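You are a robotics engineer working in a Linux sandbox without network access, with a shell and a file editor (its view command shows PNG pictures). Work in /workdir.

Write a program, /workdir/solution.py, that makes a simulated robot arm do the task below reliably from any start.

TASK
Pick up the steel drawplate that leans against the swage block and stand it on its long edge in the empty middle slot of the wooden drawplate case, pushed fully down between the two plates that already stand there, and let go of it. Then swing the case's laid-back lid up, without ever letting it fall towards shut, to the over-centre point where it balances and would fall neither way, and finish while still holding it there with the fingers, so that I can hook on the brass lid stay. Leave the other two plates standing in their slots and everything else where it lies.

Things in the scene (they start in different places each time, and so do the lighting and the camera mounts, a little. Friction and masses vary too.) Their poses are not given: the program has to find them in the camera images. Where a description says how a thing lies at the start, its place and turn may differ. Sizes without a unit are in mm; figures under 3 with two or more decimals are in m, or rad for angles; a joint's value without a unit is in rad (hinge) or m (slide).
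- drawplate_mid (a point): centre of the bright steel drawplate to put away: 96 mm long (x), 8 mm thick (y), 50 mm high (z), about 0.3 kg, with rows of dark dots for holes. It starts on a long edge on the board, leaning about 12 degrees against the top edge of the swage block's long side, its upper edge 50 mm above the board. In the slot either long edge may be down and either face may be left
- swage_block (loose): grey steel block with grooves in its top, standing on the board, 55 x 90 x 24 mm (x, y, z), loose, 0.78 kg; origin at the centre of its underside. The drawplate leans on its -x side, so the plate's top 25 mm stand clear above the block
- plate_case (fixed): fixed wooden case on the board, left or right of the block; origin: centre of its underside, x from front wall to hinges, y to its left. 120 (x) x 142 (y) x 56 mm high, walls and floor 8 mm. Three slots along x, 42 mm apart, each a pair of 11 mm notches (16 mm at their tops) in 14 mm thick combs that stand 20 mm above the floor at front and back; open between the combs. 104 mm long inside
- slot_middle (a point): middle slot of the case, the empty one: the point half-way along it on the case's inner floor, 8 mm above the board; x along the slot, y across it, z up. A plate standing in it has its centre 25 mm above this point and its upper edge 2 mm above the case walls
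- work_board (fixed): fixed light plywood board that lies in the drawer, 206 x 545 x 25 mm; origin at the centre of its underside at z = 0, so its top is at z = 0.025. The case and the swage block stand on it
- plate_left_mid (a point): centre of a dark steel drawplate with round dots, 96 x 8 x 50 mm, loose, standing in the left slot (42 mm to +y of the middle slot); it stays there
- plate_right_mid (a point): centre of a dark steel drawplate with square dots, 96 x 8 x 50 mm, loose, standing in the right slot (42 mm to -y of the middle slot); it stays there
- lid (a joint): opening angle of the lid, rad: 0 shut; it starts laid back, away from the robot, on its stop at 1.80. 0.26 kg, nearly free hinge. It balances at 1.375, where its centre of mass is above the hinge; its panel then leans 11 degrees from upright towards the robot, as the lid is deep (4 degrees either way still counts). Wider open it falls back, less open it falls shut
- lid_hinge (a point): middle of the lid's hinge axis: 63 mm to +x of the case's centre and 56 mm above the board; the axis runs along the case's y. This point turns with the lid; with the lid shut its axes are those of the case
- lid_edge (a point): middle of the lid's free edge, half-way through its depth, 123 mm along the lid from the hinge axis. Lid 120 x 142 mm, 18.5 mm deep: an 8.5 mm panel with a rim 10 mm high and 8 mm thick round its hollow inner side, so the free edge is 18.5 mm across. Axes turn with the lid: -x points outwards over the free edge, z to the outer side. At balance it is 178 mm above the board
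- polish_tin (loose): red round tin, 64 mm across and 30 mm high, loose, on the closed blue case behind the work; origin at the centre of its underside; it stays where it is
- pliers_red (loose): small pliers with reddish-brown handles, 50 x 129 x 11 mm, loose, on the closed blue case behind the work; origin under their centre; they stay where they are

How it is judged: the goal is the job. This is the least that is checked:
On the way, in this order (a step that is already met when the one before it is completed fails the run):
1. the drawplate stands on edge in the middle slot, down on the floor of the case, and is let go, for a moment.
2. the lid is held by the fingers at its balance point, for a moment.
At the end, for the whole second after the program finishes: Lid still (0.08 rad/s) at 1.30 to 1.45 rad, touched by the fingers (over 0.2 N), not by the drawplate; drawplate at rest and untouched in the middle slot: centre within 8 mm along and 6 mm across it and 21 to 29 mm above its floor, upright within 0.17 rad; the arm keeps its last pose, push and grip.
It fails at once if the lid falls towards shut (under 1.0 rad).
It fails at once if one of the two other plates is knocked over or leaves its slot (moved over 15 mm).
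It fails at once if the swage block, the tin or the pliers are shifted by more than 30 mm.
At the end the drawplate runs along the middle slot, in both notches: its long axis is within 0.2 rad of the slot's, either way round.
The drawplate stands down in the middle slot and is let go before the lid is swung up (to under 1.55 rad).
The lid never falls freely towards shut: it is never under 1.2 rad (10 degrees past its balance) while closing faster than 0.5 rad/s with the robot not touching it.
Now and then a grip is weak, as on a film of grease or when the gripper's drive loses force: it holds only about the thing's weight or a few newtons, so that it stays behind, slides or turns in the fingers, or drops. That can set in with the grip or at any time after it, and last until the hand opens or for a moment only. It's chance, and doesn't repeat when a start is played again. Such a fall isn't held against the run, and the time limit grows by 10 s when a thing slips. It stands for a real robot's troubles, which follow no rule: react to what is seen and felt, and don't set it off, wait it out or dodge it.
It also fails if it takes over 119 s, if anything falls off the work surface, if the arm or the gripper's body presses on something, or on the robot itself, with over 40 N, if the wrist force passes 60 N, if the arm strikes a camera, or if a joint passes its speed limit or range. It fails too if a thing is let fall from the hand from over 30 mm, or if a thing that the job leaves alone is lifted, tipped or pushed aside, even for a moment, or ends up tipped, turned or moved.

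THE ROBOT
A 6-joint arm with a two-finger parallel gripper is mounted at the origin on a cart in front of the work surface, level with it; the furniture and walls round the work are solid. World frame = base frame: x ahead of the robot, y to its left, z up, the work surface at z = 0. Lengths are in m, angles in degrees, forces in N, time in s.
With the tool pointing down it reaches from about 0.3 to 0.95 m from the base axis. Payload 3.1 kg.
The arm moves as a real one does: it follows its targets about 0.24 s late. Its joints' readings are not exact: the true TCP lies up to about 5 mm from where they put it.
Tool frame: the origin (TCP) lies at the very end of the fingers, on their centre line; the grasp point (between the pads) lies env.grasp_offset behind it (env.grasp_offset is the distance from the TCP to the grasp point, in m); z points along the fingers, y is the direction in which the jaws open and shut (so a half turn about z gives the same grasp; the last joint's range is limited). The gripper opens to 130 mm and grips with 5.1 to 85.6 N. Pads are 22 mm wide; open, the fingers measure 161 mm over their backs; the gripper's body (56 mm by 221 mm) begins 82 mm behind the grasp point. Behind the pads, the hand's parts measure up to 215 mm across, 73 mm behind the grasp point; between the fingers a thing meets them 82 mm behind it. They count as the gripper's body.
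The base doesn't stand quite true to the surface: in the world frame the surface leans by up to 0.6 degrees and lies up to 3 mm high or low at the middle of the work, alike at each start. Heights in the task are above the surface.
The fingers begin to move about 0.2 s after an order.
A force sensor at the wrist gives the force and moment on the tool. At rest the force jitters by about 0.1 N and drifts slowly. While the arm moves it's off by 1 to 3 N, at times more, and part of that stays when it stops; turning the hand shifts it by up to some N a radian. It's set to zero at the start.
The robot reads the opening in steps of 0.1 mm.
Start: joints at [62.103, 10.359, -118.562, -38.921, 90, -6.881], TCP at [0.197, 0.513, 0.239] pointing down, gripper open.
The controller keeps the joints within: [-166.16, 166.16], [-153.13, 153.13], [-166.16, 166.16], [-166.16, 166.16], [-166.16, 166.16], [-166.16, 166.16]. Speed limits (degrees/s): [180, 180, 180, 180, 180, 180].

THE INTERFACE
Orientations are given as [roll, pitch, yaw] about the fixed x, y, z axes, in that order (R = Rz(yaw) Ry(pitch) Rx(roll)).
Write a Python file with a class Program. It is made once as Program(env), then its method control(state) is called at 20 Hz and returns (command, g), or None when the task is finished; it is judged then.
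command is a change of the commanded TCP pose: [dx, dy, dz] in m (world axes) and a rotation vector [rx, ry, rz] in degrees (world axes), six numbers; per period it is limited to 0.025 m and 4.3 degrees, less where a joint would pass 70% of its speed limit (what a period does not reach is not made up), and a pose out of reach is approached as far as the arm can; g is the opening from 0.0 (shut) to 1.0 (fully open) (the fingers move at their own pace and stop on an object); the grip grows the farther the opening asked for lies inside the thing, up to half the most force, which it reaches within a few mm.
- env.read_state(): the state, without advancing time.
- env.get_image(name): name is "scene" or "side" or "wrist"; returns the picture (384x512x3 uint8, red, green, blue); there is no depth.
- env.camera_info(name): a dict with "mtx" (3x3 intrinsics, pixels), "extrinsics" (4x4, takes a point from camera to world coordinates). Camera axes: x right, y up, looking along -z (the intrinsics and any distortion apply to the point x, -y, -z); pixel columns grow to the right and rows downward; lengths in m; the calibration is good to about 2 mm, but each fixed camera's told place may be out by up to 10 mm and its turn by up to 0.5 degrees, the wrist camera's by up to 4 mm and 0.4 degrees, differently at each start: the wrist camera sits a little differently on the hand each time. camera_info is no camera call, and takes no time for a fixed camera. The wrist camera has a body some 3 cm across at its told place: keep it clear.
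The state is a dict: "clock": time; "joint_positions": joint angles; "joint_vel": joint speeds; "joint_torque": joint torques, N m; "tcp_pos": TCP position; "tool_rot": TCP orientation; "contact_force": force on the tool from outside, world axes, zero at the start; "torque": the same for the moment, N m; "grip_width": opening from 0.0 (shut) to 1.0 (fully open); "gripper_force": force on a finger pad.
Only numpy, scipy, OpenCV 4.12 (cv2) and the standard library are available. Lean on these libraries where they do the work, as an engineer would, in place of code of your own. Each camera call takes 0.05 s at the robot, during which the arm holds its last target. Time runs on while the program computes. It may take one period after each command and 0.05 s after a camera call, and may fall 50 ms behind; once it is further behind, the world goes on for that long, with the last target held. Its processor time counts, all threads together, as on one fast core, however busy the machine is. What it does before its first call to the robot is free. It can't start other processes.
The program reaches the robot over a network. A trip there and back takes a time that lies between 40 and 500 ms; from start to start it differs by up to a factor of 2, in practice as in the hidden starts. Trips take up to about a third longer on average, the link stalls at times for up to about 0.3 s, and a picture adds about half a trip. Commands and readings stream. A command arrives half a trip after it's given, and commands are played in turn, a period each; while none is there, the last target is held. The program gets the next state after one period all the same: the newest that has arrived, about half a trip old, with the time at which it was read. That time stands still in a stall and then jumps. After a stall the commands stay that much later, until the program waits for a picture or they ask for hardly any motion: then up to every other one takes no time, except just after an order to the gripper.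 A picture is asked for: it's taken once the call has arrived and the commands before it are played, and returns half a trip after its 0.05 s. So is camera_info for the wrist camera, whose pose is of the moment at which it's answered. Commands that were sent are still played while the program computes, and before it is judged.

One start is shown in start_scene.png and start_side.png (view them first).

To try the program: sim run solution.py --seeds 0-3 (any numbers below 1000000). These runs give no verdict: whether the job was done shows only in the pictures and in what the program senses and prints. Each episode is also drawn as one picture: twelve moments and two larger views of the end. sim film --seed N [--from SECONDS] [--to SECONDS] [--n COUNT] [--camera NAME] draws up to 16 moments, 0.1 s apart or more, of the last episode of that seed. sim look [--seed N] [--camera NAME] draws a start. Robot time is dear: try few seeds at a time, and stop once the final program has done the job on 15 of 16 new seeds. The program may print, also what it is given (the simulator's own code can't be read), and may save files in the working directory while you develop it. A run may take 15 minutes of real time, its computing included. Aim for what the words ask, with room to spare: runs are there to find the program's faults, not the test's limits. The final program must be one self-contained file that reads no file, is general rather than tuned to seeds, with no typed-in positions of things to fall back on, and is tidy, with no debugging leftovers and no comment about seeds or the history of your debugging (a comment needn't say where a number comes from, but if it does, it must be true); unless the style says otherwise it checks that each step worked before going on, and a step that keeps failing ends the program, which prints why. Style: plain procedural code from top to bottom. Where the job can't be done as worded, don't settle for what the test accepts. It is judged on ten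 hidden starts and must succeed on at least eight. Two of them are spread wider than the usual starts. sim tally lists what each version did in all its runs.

```bash
cd /workdir; ls -la; sim --help; nproc; python3 -V
```

View /workdir/start_scene.png

View /workdir/start_side.png

```text
total 648
drwxr-xr-x  3 agent agent   4096 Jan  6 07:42 .
drwxr-xr-x 23 root  root    4096 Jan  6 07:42 ..
drwxr-xr-x  2 agent agent   4096 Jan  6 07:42 pics
-rw-r--r--  1 agent agent 318681 Jan  1  1970 start_scene.png
-rw-r--r--  1 agent agent 331086 Jan  1  1970 start_side.png
usage: sim [-h] {run,look,film,tally} ...

positional arguments:
  {run,look,film,tally}

options:
  -h, --help            show this help message and exit
4
Python 3.13.15
```

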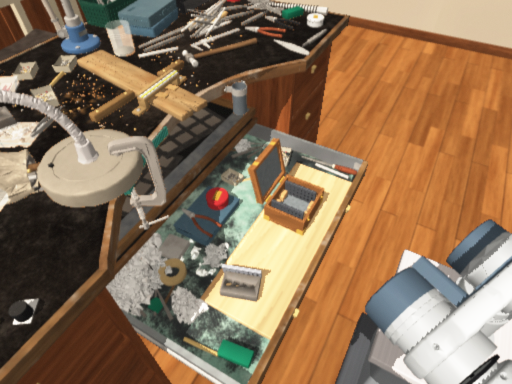

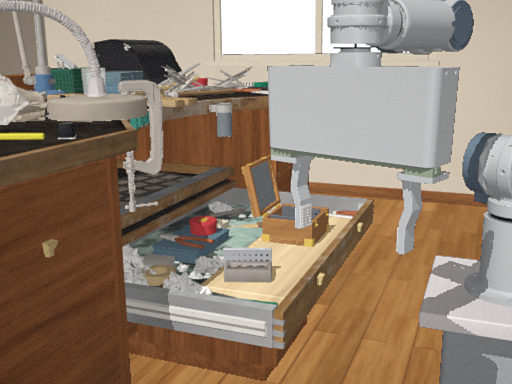

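```bash
cd /workdir; for c in run look film tally; do sim $c --help; done; ls pics; python3 -c "import matplotlib; print(matplotlib.__version__)"; python3 -c "import cv2,scipy,numpy;print(cv2.__version__,scipy.__version__,numpy.__version__)"; pip list 2>/dev/null
```

```bash
cd /workdir; mkdir -p d; cat > p0.py <<'E'
import numpy as np, cv2, pickle, time
np.set_printoptions(precision=4,suppress=True)
class Program:
    def __init__(s,env):
        s.env=env
        print(env.grasp_offset, [a for a in dir(env) if not a.startswith('_')])
    def control(s,st):
        print(st)
        d={}
        for n in ['scene','side','wrist']:
            d[n]=(s.env.get_image(n),s.env.camera_info(n)); print(n,d[n][1], s.env.read_state()['clock'])
        d['st']=st
        pickle.dump(d,open('d/start_%d.pkl'%(time.time()*1000),'wb'))
        return None
E
sim run p0.py --seeds 0-1; ls d pics
```

```text
usage: sim run [-h] [--seeds SEEDS] [--film] program

positional arguments:
  program

options:
  -h, --help     show this help message and exit
  --seeds SEEDS
  --film
usage: sim look [-h] [--seed SEED] [--camera CAMERA]

options:
  -h, --help       show this help message and exit
  --seed SEED
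  --camera CAMERA
usage: sim film [-h] [--seed SEED] [--from START] [--to STOP] [--n N]
                [--camera CAMERA]

options:
  -h, --help       show this help message and exit
  --seed SEED
  --from START
  --to STOP
  --n N
  --camera CAMERA
usage: sim tally [-h] [program]

positional arguments:
  program

options:
  -h, --help  show this help message and exit
4.12.0 1.16.1 2.3.5
Traceback (most recent call last):
  File "<string>", line 1, in <module>
    import matplotlib; print(matplotlib.__version__)
    ^^^^^^^^^^^^^^^^^
ModuleNotFoundError: No module named 'matplotlib'
```

```text
seed 0: ran (3.63 s)
  peaks (forces smoothed over 0.04 s; joint_speed as a share of its limit): {'wrist_N': 0.02, 'joint_speed': 0.0}
  printed:
    0.0115 ['IKError', 'camera_info', 'get_image', 'grasp_offset', 'read_state']
    {'clock': 0.0, 'joint_positions': array([  62.1868,   10.3589, -118.5648,  -38.7718,   90.1418,   -6.8828]), 'joint_vel': array([ 0.0234, -0.0115, -0.0162, -0.0161, -0.0075,  0.0005]), 'joint_torque': array([ -0.1158, -26.2515,  18.6096,  -4.4796,  -0.0089,   0.007 ]), 'tcp_pos': array([0.1956, 0.5134, 0.238 ]), 'tool_rot': array([-179.841 ,    0.1338,   69.0696]), 'contact_force': array([0., 0., 0.]), 'torque': array([-0.0001, -0.001 ,  0.0006]), 'gripper_force': 0.0, 'grip_width': 1.000337475072864}
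    scene {'mtx': array([[347.9306,   0.    , 256.608 ],
           [  0.    , 347.9306, 189.8389],
           [  0.    ,   0.    ,   1.    ]]), 'extrinsics': array([[-0.8958,  0.3224, -0.3059,  0.245 ],
           [-0.4444, -0.661 ,  0.6047,  0.4972],
           [-0.0072,  0.6776,  0.7354,  0.8066],
           [ 0.    ,  0.    ,  0.    ,  1.    ]])} 0.4583
    side {'mtx': array([[584.8292,   0.    , 255.6415],
           [  0.    , 584.8292, 189.365 ],
           [  0.    ,   0.    ,   1.    ]]), 'extrinsics': array([[-0.9256,  0.0824, -0.3694,  0.0484],
           [-0.3785, -0.2109,  0.9013,  1.1516],
           [-0.0036,  0.974 ,  0.2264,  0.4302],
           [ 0.    ,  0.    ,  0.    ,  1.    ]])} 1.0833
    wrist {'mtx': array([[337.7563,   0.    , 255.4838],
           [  0.    , 337.7563, 190.5477],
           [  0.    ,   0.    ,   1.    ]]), 'extrinsics': array([[ 0.9338,  0.3442,  0.0982,  0.2332],
           [-0.3579,  0.9011,  0.245 ,  0.5846],
           [-0.0042, -0.2639,  0.9645,  0.4163],
           [ 0.    ,  0.    ,  0.    ,  1.    ]])} 2.1333
seed 1: ran (3.25 s)
  peaks (forces smoothed over 0.04 s; joint_speed as a share of its limit): {'wrist_N': 0.02, 'joint_speed': 0.0}
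  printed:
    0.0115 ['IKError', 'camera_info', 'get_image', 'grasp_offset', 'read_state']
    {'clock': 0.0, 'joint_positions': array([  62.1883,   10.3603, -118.5669,  -38.7733,   90.1422,   -6.8789]), 'joint_vel': array([-0.0006,  0.0054, -0.0111, -0.0031,  0.0593,  0.0308]), 'joint_torque': array([ -0.112 , -26.2745,  18.6183,  -4.477 ,   0.0105,   0.0163]), 'tcp_pos': array([0.1956, 0.5134, 0.238 ]), 'tool_rot': array([-179.8404,    0.1357,   69.0672]), 'contact_force': array([0., 0., 0.]), 'torque': array([0.0119, 0.0079, 0.0045]), 'gripper_force': 0.0, 'grip_width': 1.000337475072864}
    scene {'mtx': array([[347.9306,   0.    , 256.608 ],
           [  0.    , 347.9306, 189.8389],
           [  0.    ,   0.    ,   1.    ]]), 'extrinsics': array([[-0.865 ,  0.3721, -0.3366,  0.2629],
           [-0.5018, -0.6361,  0.5862,  0.5168],
           [ 0.004 ,  0.676 ,  0.7369,  0.8052],
           [ 0.    ,  0.    ,  0.    ,  1.    ]])} 0.3833
    side {'mtx': array([[584.8292,   0.    , 255.6415],
           [  0.    , 584.8292, 189.365 ],
           [  0.    ,   0.    ,   1.    ]]), 'extrinsics': array([[-0.9327,  0.0912, -0.349 ,  0.0663],
           [-0.3607, -0.228 ,  0.9044,  1.1563],
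           [ 0.0029,  0.9694,  0.2456,  0.4537],
           [ 0.    ,  0.    ,  0.    ,  1.    ]])} 0.9167
    wrist {'mtx': array([[337.7563,   0.    , 255.4838],
           [  0.    , 337.7563, 190.5477],
           [  0.    ,   0.    ,   1.    ]]), 'extrinsics': array([[ 0.9338,  0.3442,  0.0982,  0.2332],
           [-0.3579,  0.9011,  0.245 ,  0.5846],
           [-0.0042, -0.2639,  0.9645,  0.4163],
           [ 0.    ,  0.    ,  0.    ,  1.    ]])} 1.7833
2 run
d:
start_1799221462151.pkl
start_1799221462285.pkl

pics:
```

```bash
cd /workdir; for s in 0 1 2 3 4 5; do sim look --seed $s --camera scene; done; ls pics; cat > t1.py <<'E'
import pickle,glob,cv2,numpy as np
from scipy.spatial.transform import Rotation as Ro
np.set_printoptions(precision=4,suppress=True)
fs=sorted(glob.glob('d/start*'))
rows=[]
for f in fs:
    d=pickle.load(open(f,'rb'))
    rows.append(np.hstack([d[n][0] for n in ['scene','side','wrist']]))
    st=d['st'];T=np.eye(4);T[:3,:3]=Ro.from_euler('xyz',st['tool_rot'],degrees=True).as_matrix();T[:3,3]=st['tcp_pos']
    print(np.linalg.inv(T)@d['wrist'][1]['extrinsics'])
cv2.imwrite('o.png',np.vstack(rows)[...,::-1])
E
python3 t1.py
```

View /workdir/o.png

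```text
picture: /workdir/pics/look_1.png
picture: /workdir/pics/look_2.png
picture: /workdir/pics/look_3.png
picture: /workdir/pics/look_4.png
picture: /workdir/pics/look_5.png
picture: /workdir/pics/look_6.png
look_1.png
look_2.png
look_3.png
look_4.png
look_5.png
look_6.png
[[-0.0006  0.9652  0.2616  0.0795]
 [ 1.      0.0003  0.0015  0.0091]
 [ 0.0014  0.2616 -0.9652 -0.1785]
 [ 0.      0.      0.      1.    ]]
[[-0.0007  0.9652  0.2616  0.0795]
 [ 1.      0.0003  0.0016  0.0091]
 [ 0.0014  0.2616 -0.9652 -0.1785]
 [ 0.      0.      0.      1.    ]]
```

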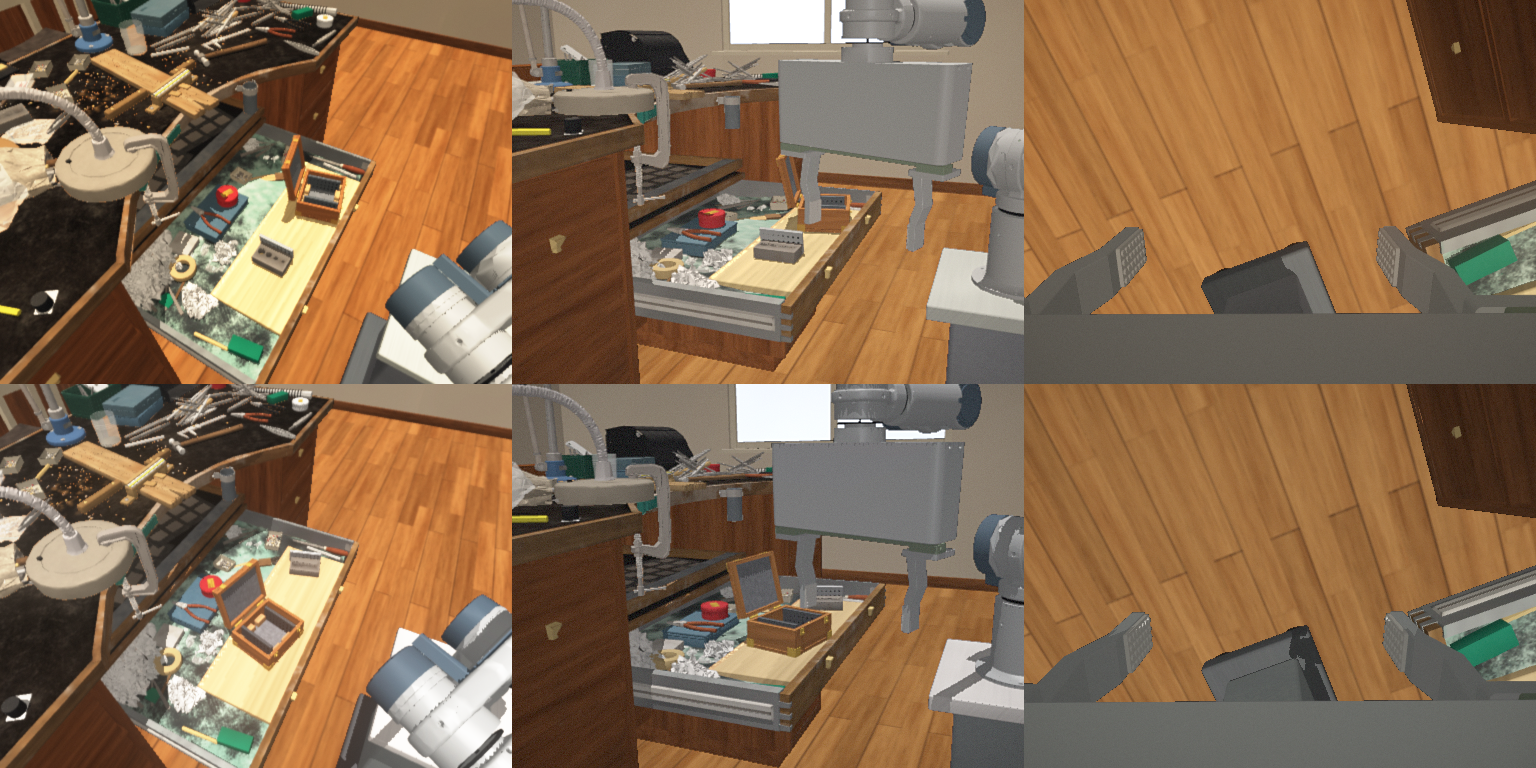

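```bash
cd /workdir; cat > t2.py <<'E'
import pickle,glob,cv2,numpy as np
ims=[cv2.imread('pics/look_%d.png'%i) for i in range(1,7)]
print(ims[0].shape)
cv2.imwrite('o.png',np.vstack([np.hstack(ims[:3]),np.hstack(ims[3:])]))
rows=[]
for f in sorted(glob.glob('d/start*')):
    d=pickle.load(open(f,'rb'))
    im,ci=d['scene']
    xs=np.arange(0.9,0.2,-.001);ys=np.arange(.45,-.45,-.001)
    X,Y=np.meshgrid(xs,ys,indexing='ij')
    P=np.stack([X,Y,X*0+.025,X*0+1],-1)@np.linalg.inv(ci['extrinsics']).T
    K=ci['mtx'];u=K[0,0]*P[...,0]/-P[...,2]+K[0,2];v=K[1,1]*P[...,1]/P[...,2]+K[1,2]
    o=cv2.remap(im,u.astype('f4'),v.astype('f4'),cv2.INTER_CUBIC)[...,::-1].copy()
    for x in range(3,9): cv2.putText(o,'-%.1f'%(x/10),(0,900-x*100+5),0,.5,(255,255,255))
    for y in range(-4,5): cv2.putText(o,'|%.1f'%(y/10),(450-y*100,690),0,.5,(255,255,255))
    rows.append(o)
cv2.imwrite('o2.png',np.hstack(rows))
E
python3 t2.py
```

View /workdir/o.png

View /workdir/o2.png

```text
(384, 512, 3)
```

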